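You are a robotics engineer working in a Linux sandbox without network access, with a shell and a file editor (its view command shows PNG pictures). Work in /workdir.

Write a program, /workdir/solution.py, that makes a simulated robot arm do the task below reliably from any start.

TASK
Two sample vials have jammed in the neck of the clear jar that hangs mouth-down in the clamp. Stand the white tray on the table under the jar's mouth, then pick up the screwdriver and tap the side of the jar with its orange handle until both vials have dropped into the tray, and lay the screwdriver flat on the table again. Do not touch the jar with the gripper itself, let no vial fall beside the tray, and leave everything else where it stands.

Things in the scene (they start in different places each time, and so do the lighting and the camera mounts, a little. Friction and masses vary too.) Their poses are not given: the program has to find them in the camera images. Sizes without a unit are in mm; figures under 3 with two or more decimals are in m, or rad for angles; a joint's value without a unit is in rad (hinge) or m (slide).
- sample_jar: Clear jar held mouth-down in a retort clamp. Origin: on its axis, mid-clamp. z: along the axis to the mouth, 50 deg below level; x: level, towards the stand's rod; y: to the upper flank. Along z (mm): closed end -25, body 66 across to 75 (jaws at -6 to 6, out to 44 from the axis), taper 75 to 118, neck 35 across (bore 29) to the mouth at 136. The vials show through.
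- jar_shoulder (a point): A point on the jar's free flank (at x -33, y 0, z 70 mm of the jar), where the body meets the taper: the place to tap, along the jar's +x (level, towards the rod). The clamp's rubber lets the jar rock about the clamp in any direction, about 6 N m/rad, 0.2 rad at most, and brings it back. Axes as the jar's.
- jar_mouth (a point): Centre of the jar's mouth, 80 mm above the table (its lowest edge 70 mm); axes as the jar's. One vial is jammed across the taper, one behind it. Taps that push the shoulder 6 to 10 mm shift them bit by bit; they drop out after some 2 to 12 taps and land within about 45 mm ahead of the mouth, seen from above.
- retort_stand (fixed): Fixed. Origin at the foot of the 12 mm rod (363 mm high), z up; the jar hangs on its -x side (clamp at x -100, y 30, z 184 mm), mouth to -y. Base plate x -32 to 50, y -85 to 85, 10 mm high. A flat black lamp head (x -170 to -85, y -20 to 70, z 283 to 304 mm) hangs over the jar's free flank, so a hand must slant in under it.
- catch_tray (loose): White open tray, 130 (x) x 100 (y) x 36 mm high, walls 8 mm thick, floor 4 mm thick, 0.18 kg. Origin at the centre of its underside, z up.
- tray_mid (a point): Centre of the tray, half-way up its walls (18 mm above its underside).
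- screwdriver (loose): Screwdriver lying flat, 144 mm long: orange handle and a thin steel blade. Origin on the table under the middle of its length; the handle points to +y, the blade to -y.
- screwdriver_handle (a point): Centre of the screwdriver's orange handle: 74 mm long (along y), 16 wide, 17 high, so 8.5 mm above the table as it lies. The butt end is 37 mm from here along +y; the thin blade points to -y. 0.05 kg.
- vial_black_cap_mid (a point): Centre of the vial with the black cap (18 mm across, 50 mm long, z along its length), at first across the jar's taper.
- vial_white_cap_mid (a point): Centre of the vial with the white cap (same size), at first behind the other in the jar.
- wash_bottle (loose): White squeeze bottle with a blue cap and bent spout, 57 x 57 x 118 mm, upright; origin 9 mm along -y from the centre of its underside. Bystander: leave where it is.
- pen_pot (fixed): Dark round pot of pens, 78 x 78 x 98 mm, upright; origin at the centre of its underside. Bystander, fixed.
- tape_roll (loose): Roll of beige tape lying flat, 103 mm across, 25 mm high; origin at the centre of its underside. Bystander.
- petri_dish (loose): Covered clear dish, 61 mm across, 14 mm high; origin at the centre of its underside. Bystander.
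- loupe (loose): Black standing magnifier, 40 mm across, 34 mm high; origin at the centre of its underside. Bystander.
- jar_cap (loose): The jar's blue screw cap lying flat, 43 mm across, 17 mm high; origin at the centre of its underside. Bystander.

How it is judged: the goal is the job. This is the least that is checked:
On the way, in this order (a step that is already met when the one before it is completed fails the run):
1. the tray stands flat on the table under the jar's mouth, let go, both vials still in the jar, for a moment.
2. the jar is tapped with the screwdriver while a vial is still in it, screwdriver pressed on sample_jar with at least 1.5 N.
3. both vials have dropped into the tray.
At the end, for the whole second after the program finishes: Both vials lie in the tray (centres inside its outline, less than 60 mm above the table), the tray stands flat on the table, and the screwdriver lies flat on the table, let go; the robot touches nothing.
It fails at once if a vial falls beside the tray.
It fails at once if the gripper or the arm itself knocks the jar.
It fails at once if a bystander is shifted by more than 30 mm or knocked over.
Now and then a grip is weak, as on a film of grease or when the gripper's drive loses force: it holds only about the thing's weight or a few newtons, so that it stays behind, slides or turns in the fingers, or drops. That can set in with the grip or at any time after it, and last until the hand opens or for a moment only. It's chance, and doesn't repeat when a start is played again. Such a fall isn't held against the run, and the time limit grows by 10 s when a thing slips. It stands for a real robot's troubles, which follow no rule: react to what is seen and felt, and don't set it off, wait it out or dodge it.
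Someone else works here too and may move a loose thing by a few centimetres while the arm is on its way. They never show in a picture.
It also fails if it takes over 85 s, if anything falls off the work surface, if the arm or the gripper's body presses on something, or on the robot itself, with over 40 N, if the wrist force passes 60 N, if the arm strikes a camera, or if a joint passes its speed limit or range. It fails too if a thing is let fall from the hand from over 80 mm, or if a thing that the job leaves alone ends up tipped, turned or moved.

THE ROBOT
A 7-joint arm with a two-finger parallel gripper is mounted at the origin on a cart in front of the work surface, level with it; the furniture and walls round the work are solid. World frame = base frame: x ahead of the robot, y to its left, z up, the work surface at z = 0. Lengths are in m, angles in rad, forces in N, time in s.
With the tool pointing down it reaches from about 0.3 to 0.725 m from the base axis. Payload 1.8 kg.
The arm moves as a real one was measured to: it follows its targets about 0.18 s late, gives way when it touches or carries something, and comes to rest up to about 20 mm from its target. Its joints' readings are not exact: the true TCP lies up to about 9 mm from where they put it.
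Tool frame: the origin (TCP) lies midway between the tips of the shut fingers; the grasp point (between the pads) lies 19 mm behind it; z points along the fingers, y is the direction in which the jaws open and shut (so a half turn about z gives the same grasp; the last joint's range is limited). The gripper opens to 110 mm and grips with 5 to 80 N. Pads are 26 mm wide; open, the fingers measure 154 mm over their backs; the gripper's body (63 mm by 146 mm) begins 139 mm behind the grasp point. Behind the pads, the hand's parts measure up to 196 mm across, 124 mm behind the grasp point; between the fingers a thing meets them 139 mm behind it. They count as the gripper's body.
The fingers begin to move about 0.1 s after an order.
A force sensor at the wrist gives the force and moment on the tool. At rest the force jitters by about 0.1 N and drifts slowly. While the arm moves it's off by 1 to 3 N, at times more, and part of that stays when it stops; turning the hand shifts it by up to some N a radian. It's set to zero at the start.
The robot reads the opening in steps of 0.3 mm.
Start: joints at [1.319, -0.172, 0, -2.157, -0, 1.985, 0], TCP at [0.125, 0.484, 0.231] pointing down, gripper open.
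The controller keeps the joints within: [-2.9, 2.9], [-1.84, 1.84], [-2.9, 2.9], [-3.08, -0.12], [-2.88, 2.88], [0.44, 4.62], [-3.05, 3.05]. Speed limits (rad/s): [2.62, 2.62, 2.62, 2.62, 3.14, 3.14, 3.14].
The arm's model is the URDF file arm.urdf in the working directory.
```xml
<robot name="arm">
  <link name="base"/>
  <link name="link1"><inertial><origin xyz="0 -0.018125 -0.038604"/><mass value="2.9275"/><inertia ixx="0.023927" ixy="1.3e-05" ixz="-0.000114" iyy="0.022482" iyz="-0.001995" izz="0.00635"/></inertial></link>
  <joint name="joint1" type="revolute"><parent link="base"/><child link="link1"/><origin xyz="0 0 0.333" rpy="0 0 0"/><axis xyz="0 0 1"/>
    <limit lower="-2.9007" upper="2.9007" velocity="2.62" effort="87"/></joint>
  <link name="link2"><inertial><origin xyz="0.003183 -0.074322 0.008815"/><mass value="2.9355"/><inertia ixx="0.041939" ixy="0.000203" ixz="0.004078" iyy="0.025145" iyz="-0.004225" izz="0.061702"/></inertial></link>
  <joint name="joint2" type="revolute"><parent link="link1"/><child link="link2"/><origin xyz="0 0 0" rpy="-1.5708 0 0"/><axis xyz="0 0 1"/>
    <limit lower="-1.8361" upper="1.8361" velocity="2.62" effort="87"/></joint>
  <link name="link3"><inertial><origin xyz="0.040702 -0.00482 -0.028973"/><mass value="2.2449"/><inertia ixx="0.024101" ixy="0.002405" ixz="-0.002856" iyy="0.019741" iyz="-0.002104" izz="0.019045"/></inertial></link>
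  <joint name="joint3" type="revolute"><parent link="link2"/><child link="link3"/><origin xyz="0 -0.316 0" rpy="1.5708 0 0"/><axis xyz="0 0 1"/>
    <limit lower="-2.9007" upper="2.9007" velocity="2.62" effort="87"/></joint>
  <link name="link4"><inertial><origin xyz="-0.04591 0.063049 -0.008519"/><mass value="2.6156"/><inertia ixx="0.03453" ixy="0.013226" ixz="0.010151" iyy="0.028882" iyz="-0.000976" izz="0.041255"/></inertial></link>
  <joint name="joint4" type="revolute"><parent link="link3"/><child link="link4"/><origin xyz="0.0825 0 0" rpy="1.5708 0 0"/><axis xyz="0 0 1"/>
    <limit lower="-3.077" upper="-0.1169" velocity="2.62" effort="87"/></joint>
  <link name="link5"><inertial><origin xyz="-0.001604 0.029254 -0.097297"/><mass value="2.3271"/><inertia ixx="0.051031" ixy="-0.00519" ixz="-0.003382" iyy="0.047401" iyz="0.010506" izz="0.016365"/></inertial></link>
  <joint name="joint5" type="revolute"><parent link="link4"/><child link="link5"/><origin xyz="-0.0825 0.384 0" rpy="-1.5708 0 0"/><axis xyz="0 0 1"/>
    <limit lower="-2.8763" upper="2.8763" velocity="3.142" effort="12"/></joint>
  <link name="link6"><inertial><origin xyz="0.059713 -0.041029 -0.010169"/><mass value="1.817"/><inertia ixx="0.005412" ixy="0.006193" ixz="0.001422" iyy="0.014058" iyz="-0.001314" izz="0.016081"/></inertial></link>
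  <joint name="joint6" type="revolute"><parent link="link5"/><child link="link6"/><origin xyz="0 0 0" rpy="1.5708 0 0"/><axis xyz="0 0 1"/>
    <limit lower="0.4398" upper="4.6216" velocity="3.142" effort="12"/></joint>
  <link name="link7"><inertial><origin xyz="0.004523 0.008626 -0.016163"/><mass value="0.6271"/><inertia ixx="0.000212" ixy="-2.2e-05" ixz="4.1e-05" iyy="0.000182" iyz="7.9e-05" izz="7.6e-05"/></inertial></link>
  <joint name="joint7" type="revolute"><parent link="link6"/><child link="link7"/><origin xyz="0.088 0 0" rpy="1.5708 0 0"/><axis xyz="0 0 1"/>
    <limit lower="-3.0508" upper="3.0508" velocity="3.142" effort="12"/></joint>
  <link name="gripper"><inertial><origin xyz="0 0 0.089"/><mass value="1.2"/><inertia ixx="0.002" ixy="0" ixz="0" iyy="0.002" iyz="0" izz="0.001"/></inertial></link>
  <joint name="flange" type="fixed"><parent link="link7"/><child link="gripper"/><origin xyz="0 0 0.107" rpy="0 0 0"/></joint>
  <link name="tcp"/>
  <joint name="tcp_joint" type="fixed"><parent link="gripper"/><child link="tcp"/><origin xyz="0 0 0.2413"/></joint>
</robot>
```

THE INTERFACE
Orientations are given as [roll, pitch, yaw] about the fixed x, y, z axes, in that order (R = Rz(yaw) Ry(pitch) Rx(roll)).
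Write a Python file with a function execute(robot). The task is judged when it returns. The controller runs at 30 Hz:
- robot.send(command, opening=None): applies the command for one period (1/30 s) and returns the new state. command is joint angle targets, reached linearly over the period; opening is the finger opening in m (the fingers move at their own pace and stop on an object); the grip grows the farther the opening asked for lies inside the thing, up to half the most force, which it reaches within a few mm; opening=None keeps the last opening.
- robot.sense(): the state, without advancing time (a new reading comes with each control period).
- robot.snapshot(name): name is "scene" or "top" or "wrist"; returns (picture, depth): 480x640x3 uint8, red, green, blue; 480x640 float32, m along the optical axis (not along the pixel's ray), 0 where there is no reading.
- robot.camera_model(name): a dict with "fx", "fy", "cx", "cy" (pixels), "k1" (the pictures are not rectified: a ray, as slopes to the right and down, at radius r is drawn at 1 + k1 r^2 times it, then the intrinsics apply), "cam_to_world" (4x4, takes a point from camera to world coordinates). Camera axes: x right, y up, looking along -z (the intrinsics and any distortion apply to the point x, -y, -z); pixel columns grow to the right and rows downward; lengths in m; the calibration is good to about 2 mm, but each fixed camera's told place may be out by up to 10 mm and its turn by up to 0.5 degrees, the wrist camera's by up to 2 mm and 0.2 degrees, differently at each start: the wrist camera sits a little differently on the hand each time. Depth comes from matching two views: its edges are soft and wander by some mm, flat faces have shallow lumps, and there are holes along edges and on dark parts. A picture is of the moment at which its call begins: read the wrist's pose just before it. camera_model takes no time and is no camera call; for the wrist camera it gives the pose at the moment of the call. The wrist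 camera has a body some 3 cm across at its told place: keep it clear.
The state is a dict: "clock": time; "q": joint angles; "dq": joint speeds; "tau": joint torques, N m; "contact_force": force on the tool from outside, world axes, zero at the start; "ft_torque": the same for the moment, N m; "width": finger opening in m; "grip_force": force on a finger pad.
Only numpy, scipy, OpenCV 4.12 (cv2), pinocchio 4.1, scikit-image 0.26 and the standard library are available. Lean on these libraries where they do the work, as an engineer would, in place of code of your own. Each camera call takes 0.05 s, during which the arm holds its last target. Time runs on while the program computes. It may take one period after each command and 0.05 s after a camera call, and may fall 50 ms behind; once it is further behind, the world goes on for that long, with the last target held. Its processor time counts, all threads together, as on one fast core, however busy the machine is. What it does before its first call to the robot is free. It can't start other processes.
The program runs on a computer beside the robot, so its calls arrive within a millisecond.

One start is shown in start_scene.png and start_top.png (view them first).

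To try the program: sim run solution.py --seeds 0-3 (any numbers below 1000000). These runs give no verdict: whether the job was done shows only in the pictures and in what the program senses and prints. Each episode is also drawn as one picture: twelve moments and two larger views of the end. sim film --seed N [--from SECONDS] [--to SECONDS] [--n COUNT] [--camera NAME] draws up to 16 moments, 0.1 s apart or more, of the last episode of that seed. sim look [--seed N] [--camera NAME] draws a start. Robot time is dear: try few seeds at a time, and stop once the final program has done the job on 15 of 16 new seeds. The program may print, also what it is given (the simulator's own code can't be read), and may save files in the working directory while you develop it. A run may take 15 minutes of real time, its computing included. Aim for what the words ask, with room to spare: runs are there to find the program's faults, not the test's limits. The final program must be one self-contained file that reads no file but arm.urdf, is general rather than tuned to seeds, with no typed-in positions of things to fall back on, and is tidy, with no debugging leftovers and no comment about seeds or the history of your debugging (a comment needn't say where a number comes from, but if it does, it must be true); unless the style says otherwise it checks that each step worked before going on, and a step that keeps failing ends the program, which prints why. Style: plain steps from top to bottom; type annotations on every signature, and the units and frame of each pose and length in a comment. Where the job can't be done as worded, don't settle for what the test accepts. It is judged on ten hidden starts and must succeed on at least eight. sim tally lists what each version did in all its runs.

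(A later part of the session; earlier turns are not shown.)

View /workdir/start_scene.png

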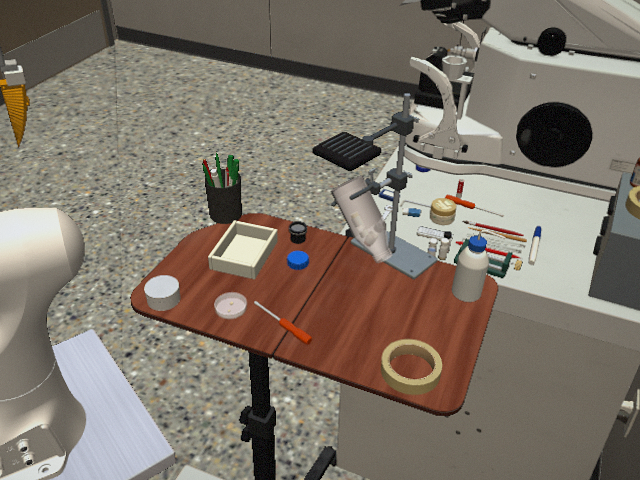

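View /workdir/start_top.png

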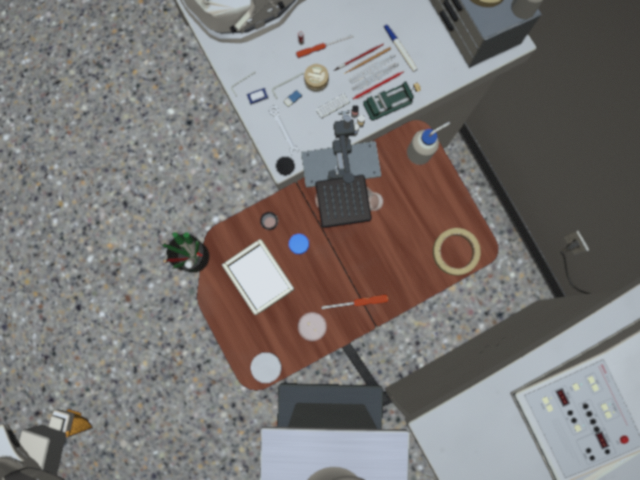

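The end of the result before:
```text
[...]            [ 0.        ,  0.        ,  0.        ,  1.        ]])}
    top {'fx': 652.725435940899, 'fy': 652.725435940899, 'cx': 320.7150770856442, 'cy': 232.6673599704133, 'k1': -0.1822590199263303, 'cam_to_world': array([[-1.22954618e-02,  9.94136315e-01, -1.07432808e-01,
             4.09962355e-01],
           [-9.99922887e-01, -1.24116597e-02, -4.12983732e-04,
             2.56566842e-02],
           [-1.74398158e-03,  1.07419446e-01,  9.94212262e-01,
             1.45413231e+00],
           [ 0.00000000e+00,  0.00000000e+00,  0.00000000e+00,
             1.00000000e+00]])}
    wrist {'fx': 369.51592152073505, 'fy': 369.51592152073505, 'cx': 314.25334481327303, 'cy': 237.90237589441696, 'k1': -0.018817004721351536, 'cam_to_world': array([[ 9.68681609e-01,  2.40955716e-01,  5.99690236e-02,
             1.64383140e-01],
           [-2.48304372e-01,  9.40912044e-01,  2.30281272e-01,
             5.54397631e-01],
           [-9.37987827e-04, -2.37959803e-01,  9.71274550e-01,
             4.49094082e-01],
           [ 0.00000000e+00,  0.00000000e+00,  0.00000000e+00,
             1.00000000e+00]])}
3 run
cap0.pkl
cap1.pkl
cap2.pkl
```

```bash
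cd /workdir; cat > dev/u.py <<'E'
import numpy as np, cv2, pickle
import pinocchio as pin
def cloud(depth,m):
    v,u=np.mgrid[:480,:640]
    x=(u-m['cx'])/m['fx'];y=(v-m['cy'])/m['fy']
    a,b=x.copy(),y.copy()
    for _ in range(8):
        f=1+m['k1']*(a*a+b*b);a=x/f;b=y/f
    P=np.stack([a*depth,-b*depth,-depth],-1)
    T=np.array(m['cam_to_world'])
    return P@T[:3,:3].T+T[:3,3]
def ortho(P,img,depth,zr=(-.02,.4),res=.001,x=(.2,.85),y=(-.4,.4)):
    ok=(depth>0)&(P[...,2]>zr[0])&(P[...,2]<zr[1])
    p=P[ok];c=img[ok];o=np.argsort(p[:,2]);p=p[o];c=c[o]
    H=int((x[1]-x[0])/res);W=int((y[1]-y[0])/res)
    im=np.zeros((H+2,W+2,3),np.uint8)
    r=((x[1]-p[:,0])/res).astype(int);q=((y[1]-p[:,1])/res).astype(int)
    k=(r>=0)&(r<H)&(q>=0)&(q<W)
    for a in (0,1):
        for b in (0,1): im[r[k]+a,q[k]+b]=c[k]
    return im[:H,:W]
def hcol(P,d,lo=-.02,hi=.32):
    c=cv2.applyColorMap(np.clip((P[...,2]-lo)/(hi-lo)*255,0,255).astype(np.uint8),cv2.COLORMAP_TURBO);c[d==0]=0
    return c
E
cat > dev/v1.py <<'E'
from u import *
d=pickle.load(open('data/cap0.pkl','rb'))
rows=[];o=[]
for c in ('scene','top','wrist'):
    (img,dep),m=d[c];P=cloud(dep,m)
    rows.append(hcol(P,dep))
    if c!='wrist':o.append(ortho(P,img[...,::-1],dep))
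cv2.imwrite('m1.png',np.hstack(rows));cv2.imwrite('m2.png',np.hstack(o))
M=pin.buildModelFromUrdf('arm.urdf');D=M.createData();pin.framesForwardKinematics(M,D,d['s']['q'])
T=D.oMf[M.getFrameId('tcp')].homogeneous;np.set_printoptions(precision=4,suppress=True);print(T);print(np.linalg.inv(T)@d['wrist'][1]['cam_to_world'])
(img,dep),m=d['wrist'];m=dict(m);m['cam_to_world']=np.linalg.inv(T)@m['cam_to_world'];P=cloud(dep,m)
for uv in [(185,270),(375,270),(100,330),(40,380),(450,380),(520,390),(300,460)]:print(uv,P[uv[1],uv[0]],dep[uv[1],uv[0]])
E
python dev/v1.py
```

View /workdir/m1.png

View /workdir/m2.png

```text
[[ 0.2491  0.9685 -0.0014  0.1245]
 [ 0.9685 -0.2491 -0.0055  0.4841]
 [-0.0057 -0.     -1.      0.2281]
 [ 0.      0.      0.      1.    ]]
[[ 0.0009  0.9726  0.2325  0.0768]
 [ 1.     -0.001   0.0007  0.0211]
 [ 0.0009  0.2325 -0.9726 -0.2214]
 [ 0.      0.      0.      1.    ]]
(185, 270) [ 0.0069 -0.0562 -0.0119] 0.22011605
(375, 270) [ 0.0124  0.0544 -0.0278] 0.20331761
(100, 330) [ 0.011  -0.0595 -0.0955] 0.13785122
(40, 380) [ 0.0088 -0.0625 -0.1235] 0.1110947
(450, 380) [ 0.0092  0.0621 -0.1233] 0.111114636
(520, 390) [ 0.0142  0.0764 -0.1352] 0.098401785
(300, 460) [ 0.0244  0.0186 -0.1683] 0.06382335
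```

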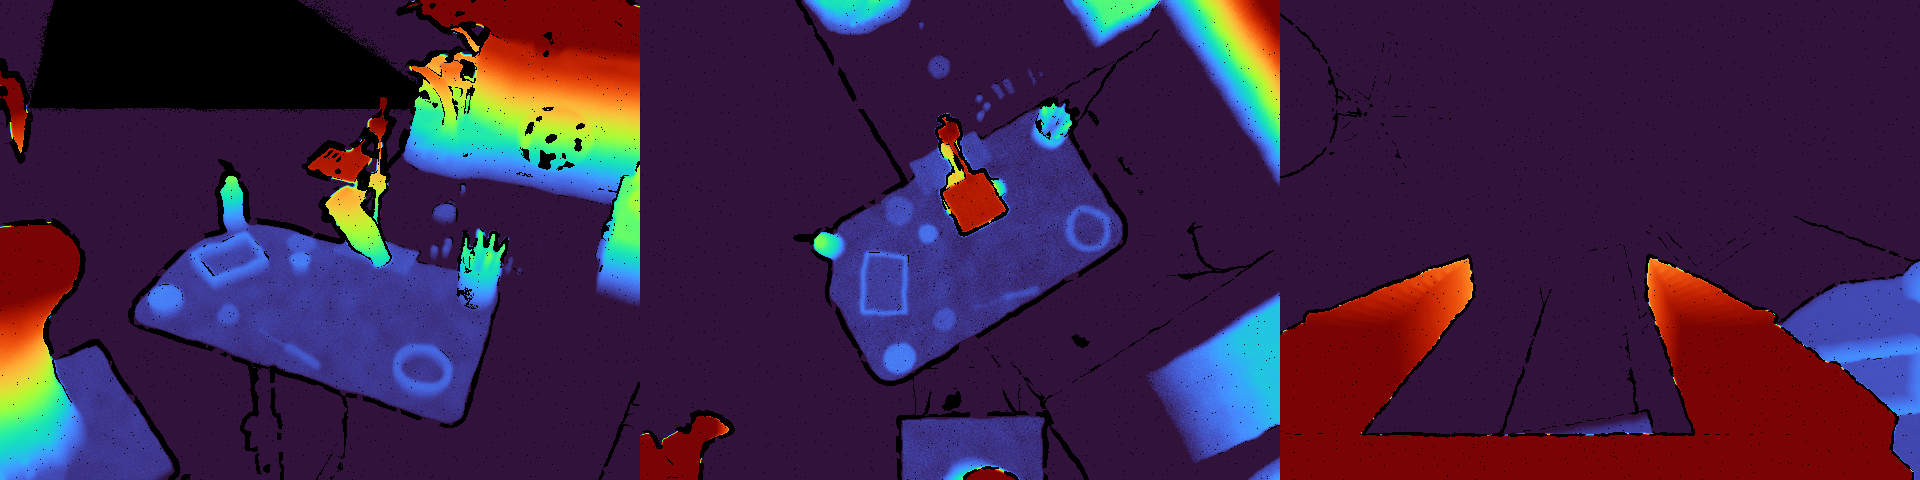

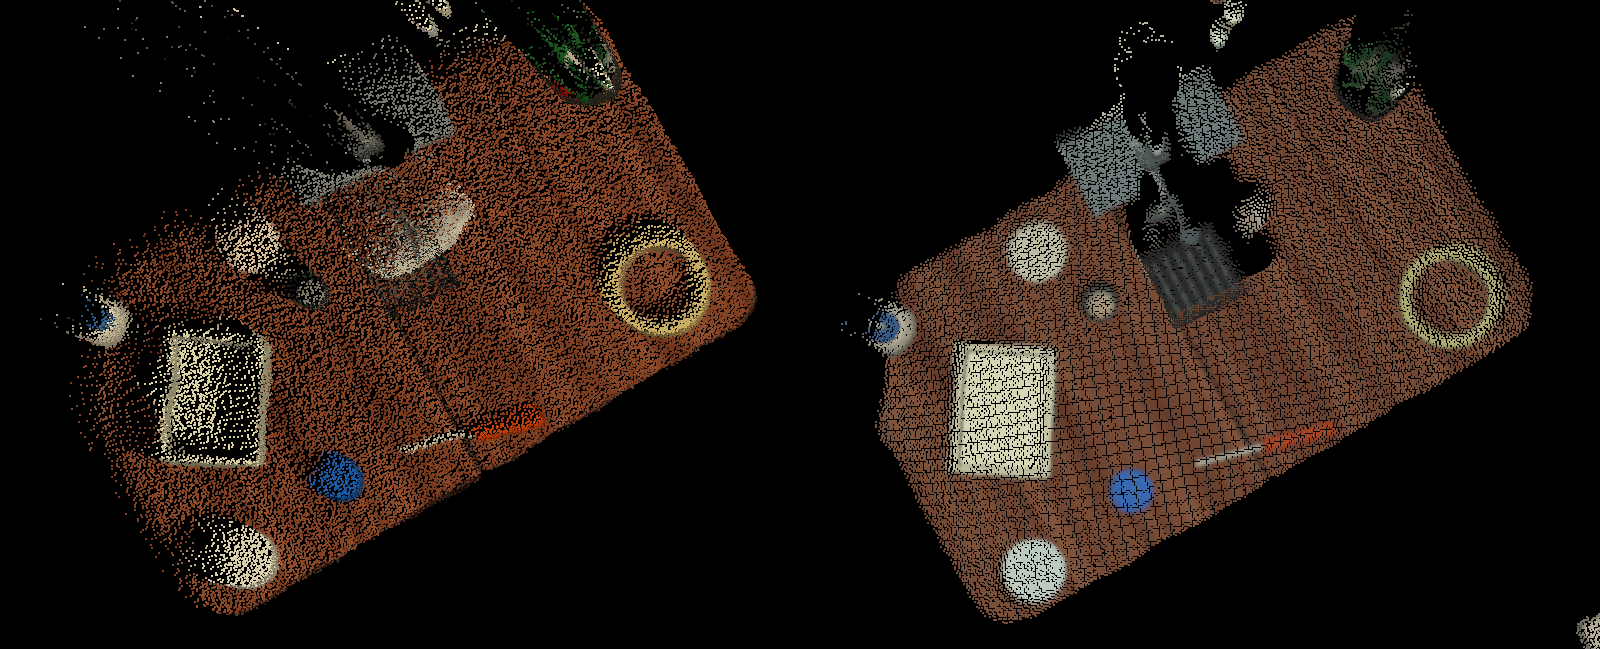

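```bash
cd /workdir; cat > dev/exp1.py <<'E'
import numpy as np, pickle, os, pinocchio as pin
from scipy.spatial.transform import Rotation as Ro
M=pin.buildModelFromUrdf('arm.urdf');D=M.createData();F=M.getFrameId('tcp')
def fk(q):
    pin.framesForwardKinematics(M,D,q);return D.oMf[F].homogeneous.copy()
def ik(T,q):
    q=q.copy()
    for _ in range(30):
        C=fk(q);e=np.r_[T[:3,3]-C[:3,3],pin.log3(T[:3,:3]@C[:3,:3].T)]
        if np.linalg.norm(e)<1e-5:break
        J=pin.computeFrameJacobian(M,D,q,F,pin.LOCAL_WORLD_ALIGNED)
        q+=J.T@np.linalg.solve(J@J.T+1e-4*np.eye(6),e)
    return q
def pose(p,yaw,tilt=0):
    T=np.eye(4);T[:3,3]=p;T[:3,:3]=(Ro.from_euler('z',yaw)*Ro.from_euler('y',-tilt)*Ro.from_euler('x',np.pi)).as_matrix();return T
def execute(robot):
    log=[];shots=[]
    q=robot.sense()['q'].copy()
    def go(T,dur,op=None,hold=.8):
        nonlocal q
        A=fk(q);n=int(dur*30);w=pin.log3(T[:3,:3]@A[:3,:3].T)
        for i in range(1,n+1+int(hold*30)):
            s=min(i/n,1);s=s**3*(10-15*s+6*s*s)
            X=np.eye(4);X[:3,3]=A[:3,3]+s*(T[:3,3]-A[:3,3]);X[:3,:3]=pin.exp3(w*s)@A[:3,:3]
            q=ik(X,q);st=robot.send(q,op);log.append((q.copy(),st))
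        print(np.round((fk(st['q'])-T)[:3,3]*1e3,1),np.round(st['q']-q,3),st['contact_force'].round(1))
    def shot(*cs):
        for c in cs:
            m=robot.camera_model(c);shots.append((c,robot.sense(),m,robot.snapshot(c)))
    shot('top','scene')
    go(pose([.42,.0,.20],.25,.5),2.2);shot('wrist')
    go(pose([.46,-.04,.14],.25,.5),1,.016);shot('wrist','scene','top')
    go(pose([.40,-.06,.12],-1.1,.5),1.6,.05);shot('wrist')
    go(pose([.40,-.06,.06],-1.1,.5),1);shot('wrist')
    go(pose([.40,.17,.15],1.7,0),2.5);shot('wrist')
    go(pose([.40,.17,.08],1.7,0),1);shot('wrist','scene')
    for d in (.003,.006,.01,.02,.01,0): go(pose([.40+d,.17,.08],1.7,0),.3,hold=.5)
    go(pose([.40,.17,.15],1.7,0),1,0);shot('wrist','scene')
    n=len(os.listdir('data'))
    pickle.dump((log,shots),open(f'data/e{n}.pkl','wb'))
E
sim run dev/exp1.py --seeds 1-2; ls data
```

```text
seed 1: ran (22.65 s)
  peaks (forces smoothed over 0.04 s; joint_speed as a share of its limit): {'wrist_N': 1.52, 'joint_speed': 0.74}
  printed:
    [-5.8  4.4 -6.2] [ 0.006  0.005  0.005 -0.003  0.015 -0.015  0.005] [-2.6  0.  -0.6]
    [-5.8 -0.6 -6.9] [-0.009  0.011  0.013 -0.003  0.012 -0.011  0.009] [-2.4 -0.3 -0.7]
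    [ 0.8  2.8 -5.9] [ 0.008  0.008 -0.017 -0.012 -0.016  0.029 -0.013] [-2.9  2.5 -0.4]
    [-6.7  0.2 -5.1] [ 0.016  0.012 -0.013  0.002  0.02  -0.016 -0.026] [-3.   2.3 -0.6]
    [ 3.1 -2.2 -6.1] [-0.014  0.005  0.012 -0.018 -0.015  0.032  0.019] [0.5 0.5 0.3]
    [-0.4 -7.1 -2.8] [-0.012  0.017  0.014  0.011 -0.015 -0.018  0.021] [ 0.5  0.7 -0.1]
    [-2.7 -7.1 -2.8] [-0.014  0.008  0.014  0.002 -0.017 -0.016  0.021] [0.5 0.3 0. ]
    [-5.1 -6.7 -2.7] [-0.015 -0.001  0.014 -0.006 -0.018 -0.013  0.021] [ 0.3  0.5 -0.1]
    [-5.4 -6.5 -2.6] [-0.015 -0.002  0.014 -0.007 -0.018 -0.013  0.021] [0.4 0.5 0.1]
    [-5.2 -6.3 -2.9] [-0.014 -0.001  0.014 -0.007 -0.018 -0.011  0.021] [0.6 0.8 0. ]
    [ 3.5 -5.  -3.4] [-0.007  0.029  0.003  0.021  0.006 -0.013 -0.005] [0.5 0.6 0.1]
    [ 3.4 -3.8 -5.2] [-0.002  0.04  -0.003  0.027  0.024 -0.013 -0.031] [0.8 0.2 0.1]
    [ 2.7  4.8 -6.8] [ 0.012  0.02  -0.017 -0.001  0.021  0.028 -0.031] [0.8 0.3 0.1]
seed 2: ran (22.65 s)
  peaks (forces smoothed over 0.04 s; joint_speed as a share of its limit): {'wrist_N': 1.52, 'joint_speed': 0.74}; upsets: ['catch_tray was moved 19 mm at 10.4 s']
  printed:
    [-5.8  4.4 -6.3] [ 0.006  0.005  0.005 -0.003  0.015 -0.015  0.005] [-0.7 -0.4 -0.3]
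    [-5.8 -0.6 -6.9] [-0.009  0.011  0.013 -0.003  0.012 -0.011  0.009] [-0.6 -0.1  0.1]
    [ 0.8  2.8 -5.9] [ 0.008  0.008 -0.017 -0.012 -0.016  0.029 -0.013] [-1.4  0.   0.2]
    [-6.7  0.2 -5.1] [ 0.016  0.012 -0.013  0.002  0.02  -0.016 -0.026] [-1.   0.2 -0.2]
    [ 3.1 -2.2 -6.1] [-0.014  0.005  0.012 -0.018 -0.015  0.032  0.019] [ 0.3 -0.2  0.1]
    [-0.4 -7.1 -2.8] [-0.012  0.017  0.014  0.011 -0.015 -0.019  0.021] [ 0.1  0.2 -0.2]
    [-2.7 -7.1 -2.8] [-0.014  0.008  0.014  0.002 -0.017 -0.016  0.021] [0.1 0.2 0.2]
    [-5.1 -6.7 -2.7] [-0.015 -0.001  0.014 -0.006 -0.018 -0.013  0.021] [-0.1  0.4  0.1]
    [-5.4 -6.5 -2.6] [-0.015 -0.002  0.014 -0.007 -0.018 -0.013  0.021] [-0.  -0.  -0.1]
    [-5.2 -6.3 -2.9] [-0.014 -0.001  0.014 -0.007 -0.018 -0.011  0.02 ] [0. 0. 0.]
    [ 3.5 -5.  -3.4] [-0.007  0.029  0.003  0.021  0.006 -0.013 -0.005] [0.1 0.4 0.2]
    [ 3.4 -3.8 -5.2] [-0.002  0.04  -0.003  0.027  0.024 -0.013 -0.031] [0.4 0.2 0.1]
    [ 2.7  4.8 -6.8] [ 0.012  0.02  -0.017 -0.001  0.021  0.028 -0.031] [ 0.2  0.  -0.2]
seed 1 drawn, picture: /workdir/pics/film_5_1.png
seed 2 drawn, picture: /workdir/pics/film_5_2.png
2 run
cap0.pkl
cap1.pkl
cap2.pkl
e3.pkl
e4.pkl
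```

```bash
cd /workdir; cat > dev/v2.py <<'E'
from u import *
log,shots=pickle.load(open('data/e3.pkl','rb'))
w=[s for s in shots if s[0]=='wrist']
ims=[s[3][0][...,::-1] for s in w];hs=[hcol(cloud(s[3][1],s[2]),s[3][1],-.01,.15) for s in w]
cv2.imwrite('m1.png',np.vstack([np.hstack(ims[:3]),np.hstack(hs[:3]),np.hstack([ims[3],ims[4],ims[6]])]))
try:
    import matplotlib;print('mpl')
except Exception as e:print(e)
Q=np.array([l[0] for l in log]);A=np.array([l[1]['q'] for l in log])
im=np.full((1400,1600,3),255,np.uint8)
for j in range(7):
    y0=100+200*j;cv2.line(im,(0,y0),(1600,y0),(200,200,200))
    for sig,c in (((A[5:,j]-Q[:-5,j])*2000,(0,0,255)),(np.gradient(Q[:-5,j])*30*60,(255,0,0)),(np.gradient(A[5:,j])*30*60,(0,150,0))):
        cv2.polylines(im,[np.stack([np.arange(len(sig))*2.5,y0-sig],1).astype(np.int32)],False,c)
cv2.imwrite('m2.png',im)
E
python dev/v2.py
```

View /workdir/m1.png

View /workdir/m2.png

View /workdir/pics/film_5_1.png

```text
No module named 'matplotlib'
```

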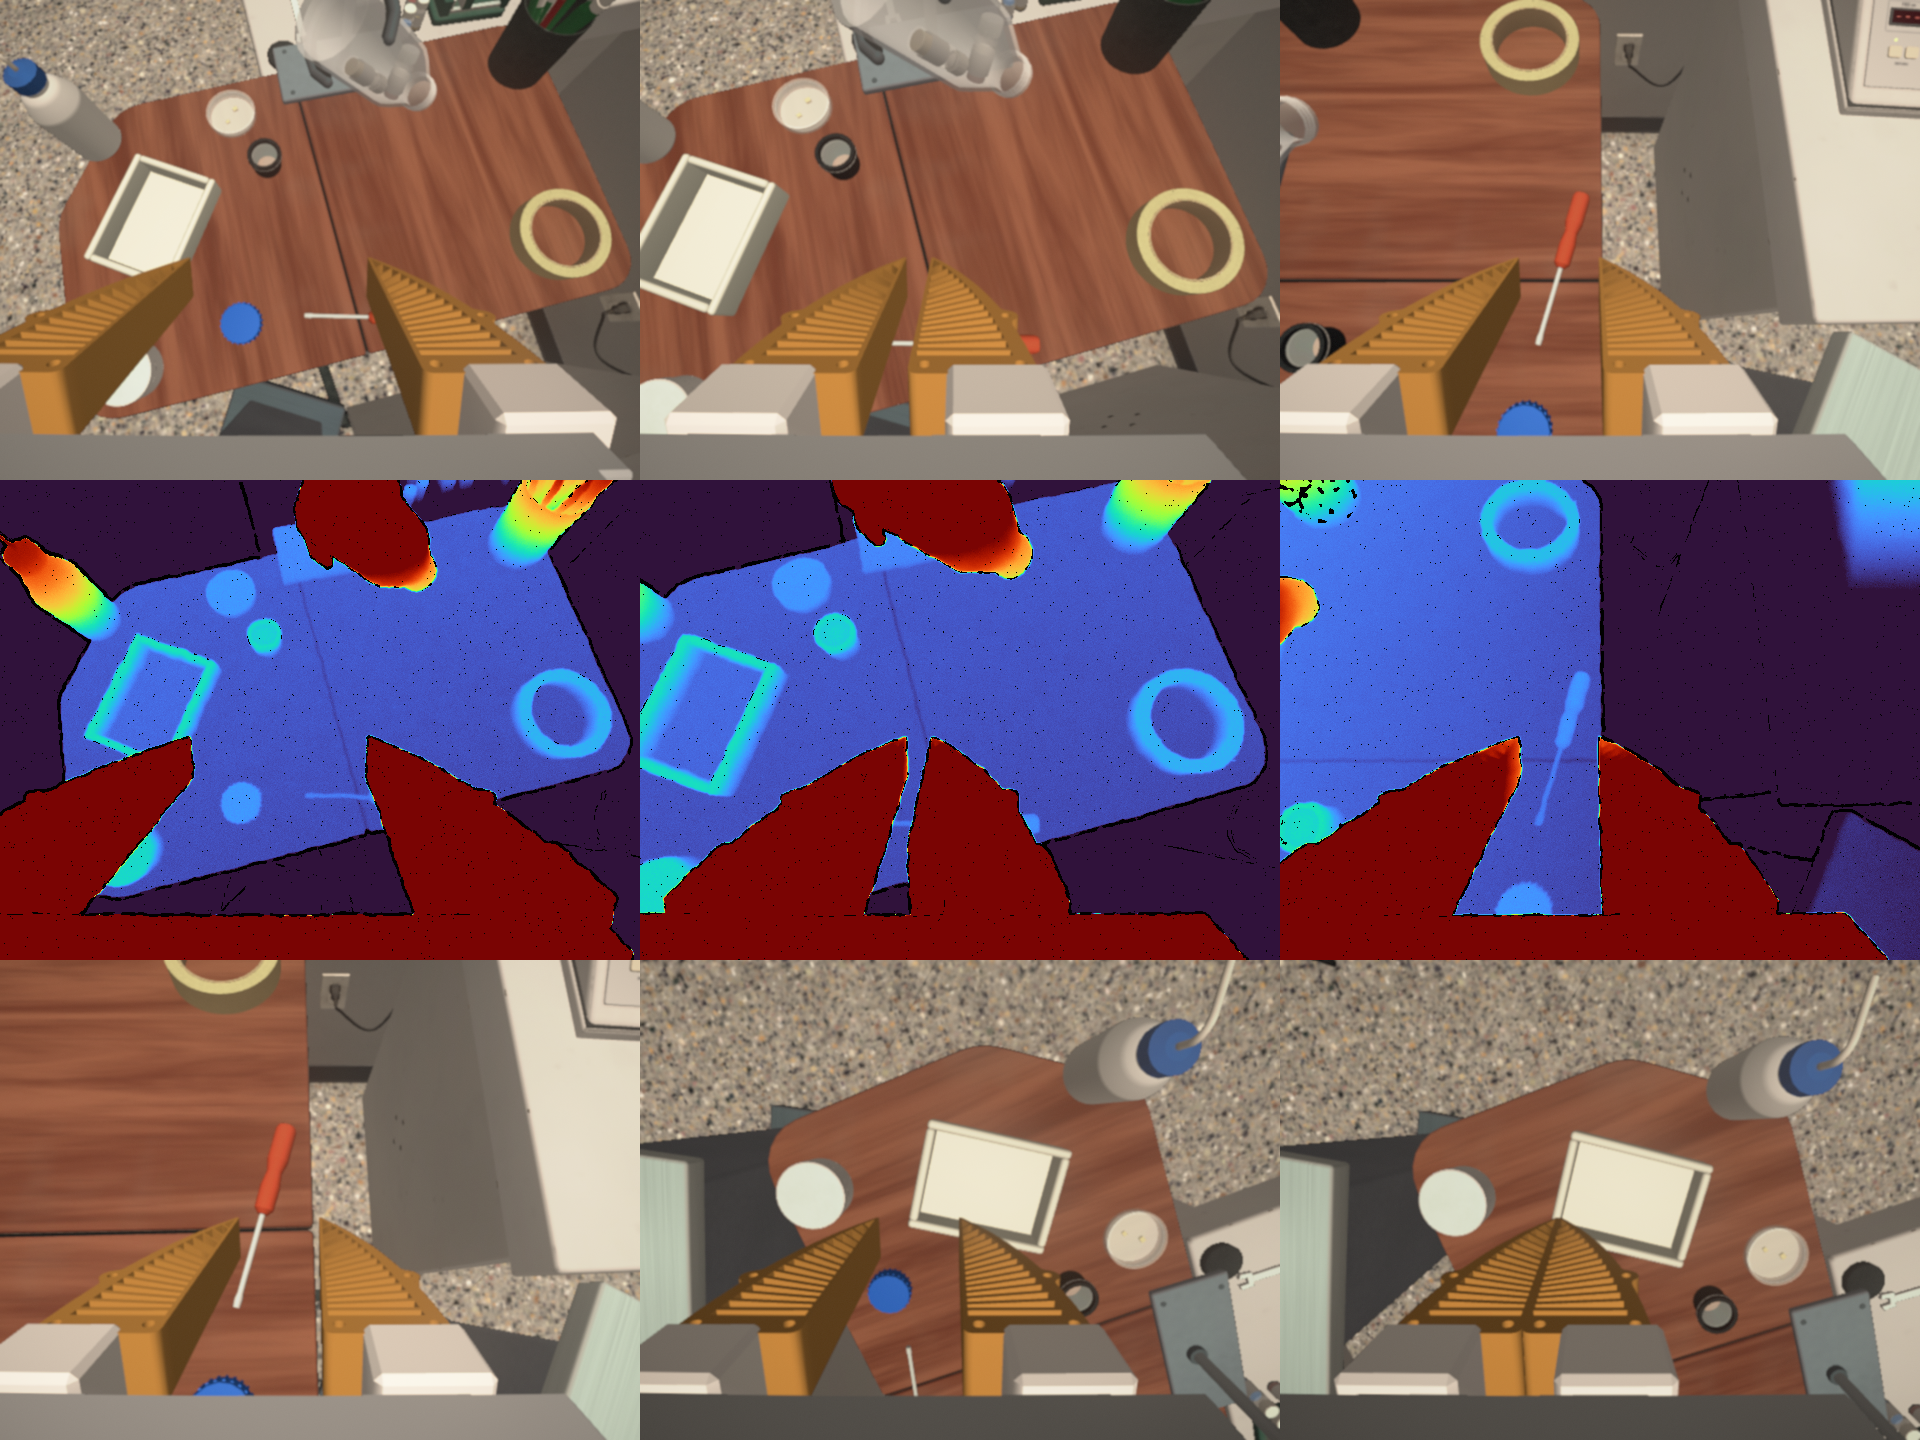

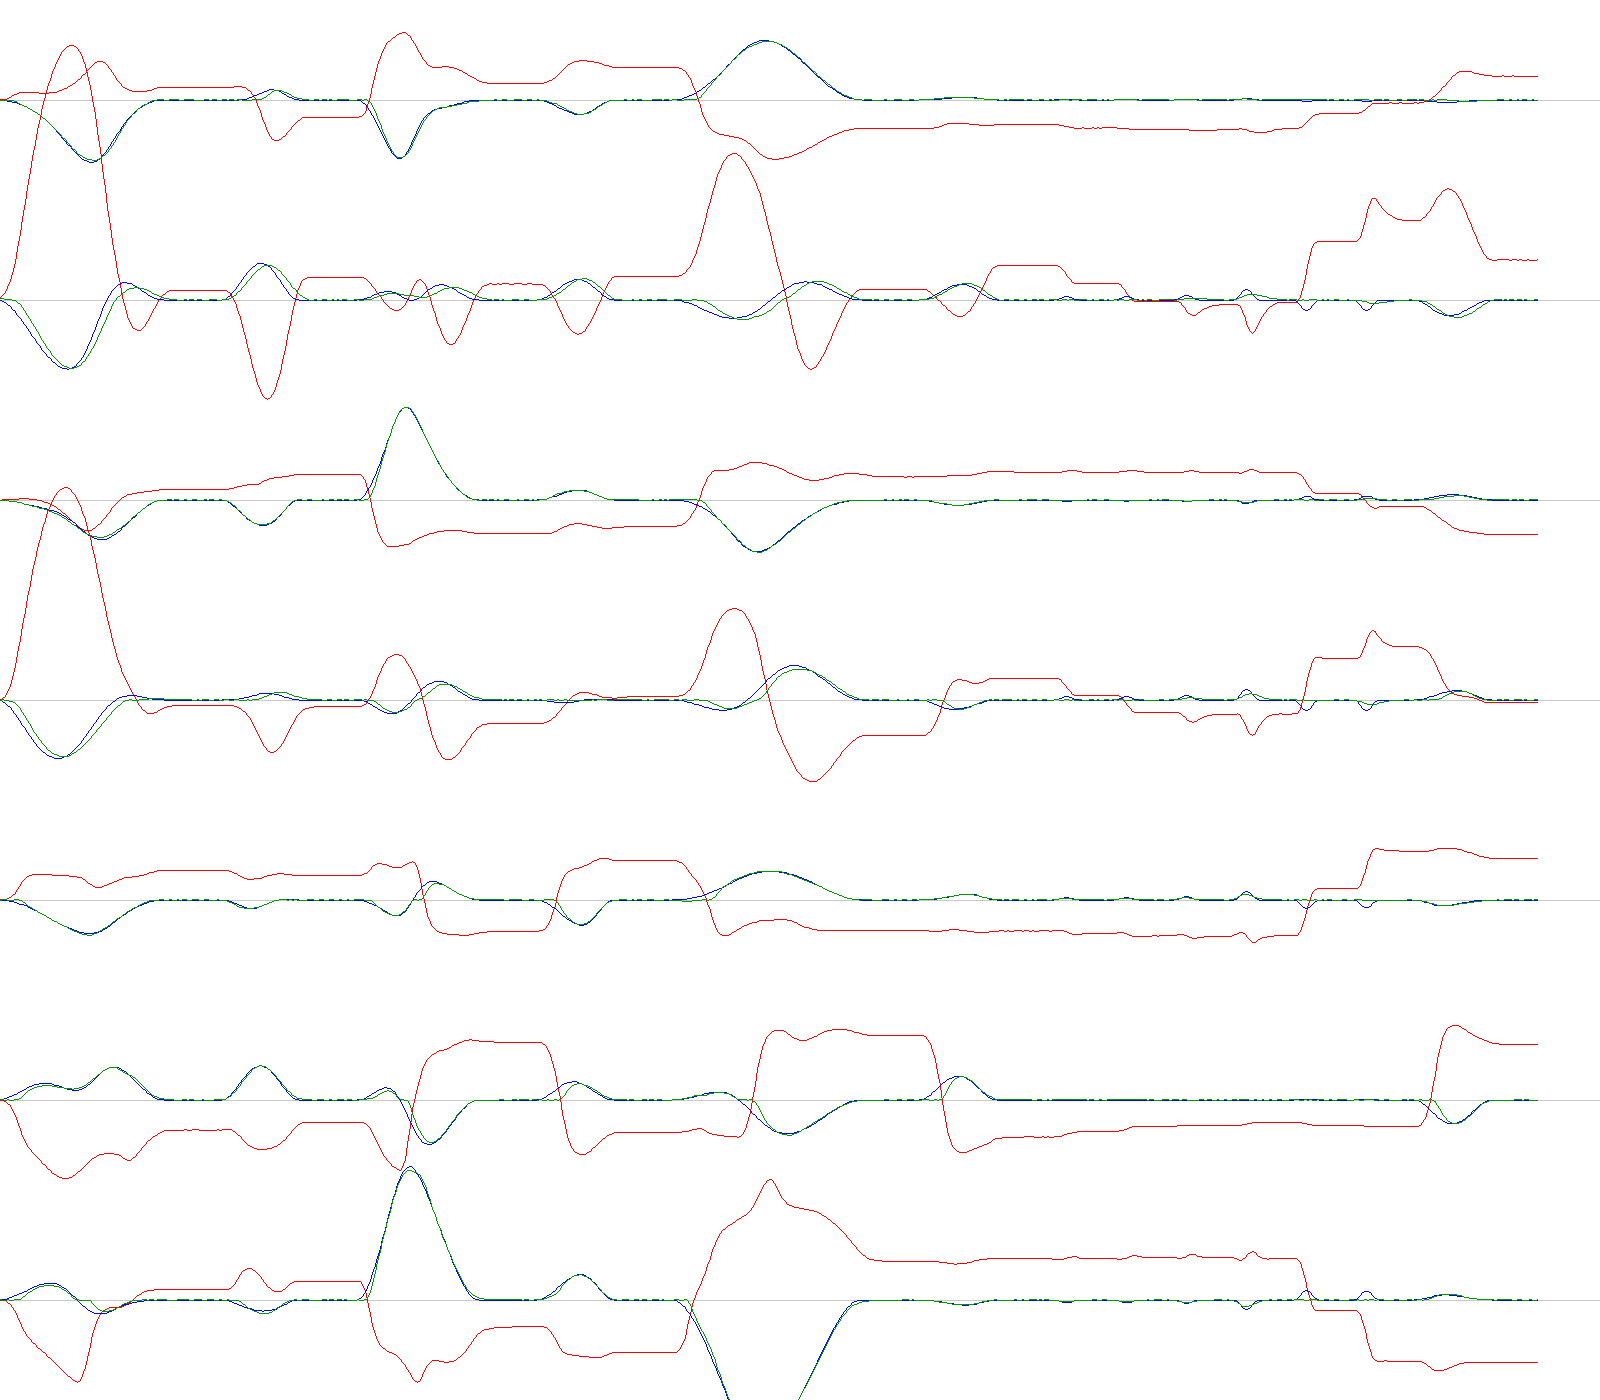

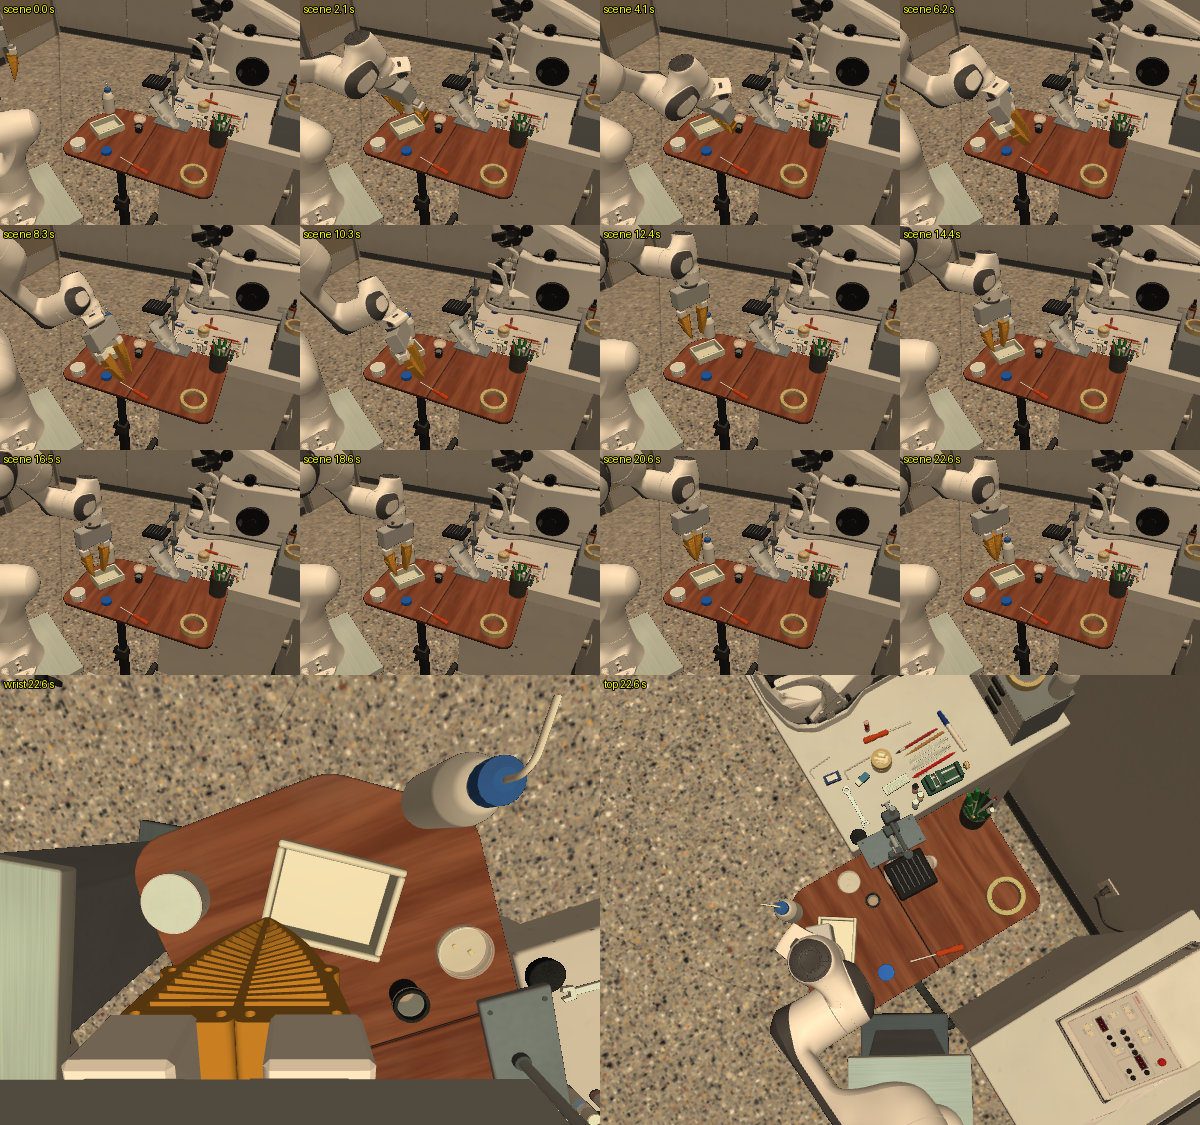

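```bash
cd /workdir; cat > dev/ident.py <<'E'
from u import *
from scipy.optimize import least_squares
np.set_printoptions(precision=3,suppress=True,linewidth=160)
log,shots=pickle.load(open('data/e3.pkl','rb'))
M=pin.buildModelFromUrdf('arm.urdf');D=M.createData()
Q=np.array([l[0] for l in log]);A=np.array([l[1]['q'] for l in log]);V=np.array([l[1]['dq'] for l in log]);Tq=np.array([l[1]['tau'] for l in log])
G=np.array([pin.computeGeneralizedGravity(M,D,a).copy() for a in A]);Y=Tq-G
for fr in ('gripper','tcp'):
  F=M.getFrameId(fr)
  J=np.array([pin.computeFrameJacobian(M,D,a,F,pin.LOCAL_WORLD_ALIGNED).copy() for a in A])
  for dl in (0,1,2,3):
    E=np.roll(Q,dl,0)-A
    cols=[]
    for X in (E,-V):
        for j in range(7):
            c=np.zeros_like(X);c[:,j]=X[:,j];cols.append(c)
        for sl in (slice(0,3),slice(3,6)):
            cols.append(np.einsum('nki,nkj,nj->ni',J[:,sl],J[:,sl],X))
    for j in range(7):
        c=np.zeros_like(E);c[:,j]=1;cols.append(c)
    B=np.stack([c[5:].ravel() for c in cols],1);x=np.linalg.lstsq(B,Y[5:].ravel(),rcond=None)[0]
    print(fr,dl,np.std(B@x-Y[5:].ravel()),x)
print(Y[::25])
for s in shots:
    if s[0]=='wrist':
        P=cloud(s[3][1],s[2]);p=P[(abs(P[...,2])<.012)&(s[3][1]>0)&(P[...,0]>.3)&(P[...,0]<.7)]
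        for i in range(4):
            B=np.c_[p[:,:2]-[.5,0],np.ones(len(p))];c=np.linalg.lstsq(B,p[:,2],rcond=None)[0];r=p[:,2]-B@c;p=p[abs(r)<2*r.std()]
        print(c*1e3,r.std()*1e3,s[1]['q'])
E
python dev/ident.py
```

```text
gripper 0 0.25012341490636736 [ 28.056  19.899  32.796  17.149  32.214  21.471   7.206 253.994   8.198   4.323   4.783   5.003   3.32    4.471   2.741   1.015  39.955   1.62    0.048
  -0.364   0.013   0.168   0.006   0.091  -0.075]
gripper 1 0.1429709425273332 [ 35.805  23.349  42.334  22.214  34.509  24.352   9.438 333.712  11.399   4.766   5.556   5.401   4.691   3.906   2.584   1.131  40.788   1.866   0.017
  -0.171  -0.001   0.042  -0.      0.034  -0.075]
gripper 2 0.06334630688249392 [ 40.923  29.54   50.665  27.012  35.133  25.136  10.332 398.828  14.866   4.363   6.613   5.042   5.669   2.927   1.865   0.932  34.38    1.926  -0.012
   0.036  -0.018  -0.064  -0.008  -0.015  -0.074]
gripper 3 0.161407154399772 [ 41.316  37.969  54.491  28.458  34.746  24.497   9.676 426.006  17.053   3.126   7.438   3.748   5.499   1.75    0.902   0.533  21.391   1.627  -0.027
   0.199  -0.033  -0.109  -0.014  -0.039  -0.071]
tcp 0 0.29314968563128735 [ 26.735  31.676  39.373  19.27   30.067  18.462   8.849 133.315   4.678   4.216   6.594   6.093   3.402   4.193   2.267   1.36   19.809   0.898   0.005
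  -0.341  -0.04    0.19    0.023   0.078  -0.075]
tcp 1 0.24986888171170382 [ 34.477  39.249  49.007  26.252  32.842  21.026  11.882 147.713   5.764   4.729   7.554   6.271   4.756   3.809   2.202   1.549  16.37    0.921  -0.027
  -0.205  -0.046   0.161   0.016   0.051  -0.076]
tcp 2 0.25063797055073156 [ 39.705  48.069  55.422  33.22   34.248  22.284  13.702 152.333   6.971   4.386   8.297   5.441   5.59    3.037   1.733   1.382  10.926   0.889  -0.048
  -0.073  -0.049   0.159   0.009   0.033  -0.076]
tcp 3 0.3031762275345932 [ 40.385  55.642  56.522  36.764  34.553  22.333  13.791 149.026   7.809   3.192   8.233   3.733   5.25    1.994   1.001   0.932   5.046   0.74   -0.056
   0.022  -0.051   0.173   0.003   0.028  -0.074]
[[ 0.02  -0.959  0.114  0.41  -0.033  0.041  0.014]
 [-2.001 -4.782 -1.686 -0.956 -0.856  0.479  0.481]
 [ 0.707  0.617  0.353 -0.272 -0.679  1.019 -0.45 ]
 [-0.693 -0.892 -0.267  1.38  -0.625  0.878 -0.177]
 [-0.772  0.536 -1.226  0.626 -0.728  0.835 -0.439]
 [ 0.183 -1.704 -0.386  1.124 -0.532  0.918 -0.301]
 [-0.047 -1.028  0.296  0.832 -0.621  0.958 -0.097]
 [-0.837 -0.772 -0.328  2.125  1.037 -0.661  0.434]
 [-0.729 -0.949  0.592  1.191  0.664 -0.669  0.366]
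 [-0.825  0.064  0.726  0.285  0.046 -0.3    0.481]
 [-0.681 -1.632  0.561  1.286 -0.668  0.77   0.388]
 [-0.522 -1.26   0.595  0.956 -0.675  0.784  0.344]
 [ 1.049 -2.499 -1.065 -0.229  0.797  0.776 -0.659]
 [ 0.78   0.7   -0.038  0.921  0.607 -0.768 -0.419]
 [ 0.757 -0.962 -0.464  1.288  0.624 -0.666 -0.426]
 [ 0.746 -0.467 -0.498  0.858  0.691 -0.625 -0.436]
 [ 0.656 -2.181 -0.467  0.417  0.619  0.899 -0.452]
 [ 0.712 -1.333 -0.468  0.215  0.602  0.735 -0.571]
 [ 0.822 -0.924 -0.502  0.703  0.72   0.746 -0.478]
 [ 0.705 -0.604 -0.588  1.313  0.607  0.91  -0.356]
 [ 0.651 -0.171 -0.718  1.747  0.816  0.898 -0.45 ]
 [ 1.034 -1.149  0.205  0.047  0.164  0.558 -0.233]
 [ 0.984 -2.504  1.104 -1.155 -0.681  0.399  0.107]
 [ 0.453 -2.996  0.951  0.228 -0.751  0.061  0.345]
 [-0.573 -1.025  0.85   0.537 -0.712 -0.765  0.42 ]]
[10.569  6.466  4.929] 0.7149224704410245 [ 0.395 -0.971 -0.593 -2.971 -0.555  2.504  0.053]
[9.776 6.753 4.472] 0.6565139358820726 [ 0.447 -0.642 -0.818 -2.919 -0.613  2.81  -0.044]
[28.278  4.237  6.265] 0.613959117555615 [-0.096 -0.482  0.237 -2.868 -0.6    2.498  1.663]
[27.654  6.107  5.587] 0.5743557490800759 [-0.215 -0.299  0.325 -2.868 -0.782  2.61   1.872]
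[18.1   -4.564  5.611] 0.7240328028986265 [ 0.94  -0.332 -0.525 -2.509 -0.225  2.22  -1.116]
[17.439 -4.649  5.464] 0.6695063822285172 [ 0.963 -0.183 -0.569 -2.564 -0.179  2.381 -1.157]
[17.196 -5.68   5.594] 0.7436059571509153 [ 0.967 -0.318 -0.555 -2.493 -0.189  2.215 -1.166]
```

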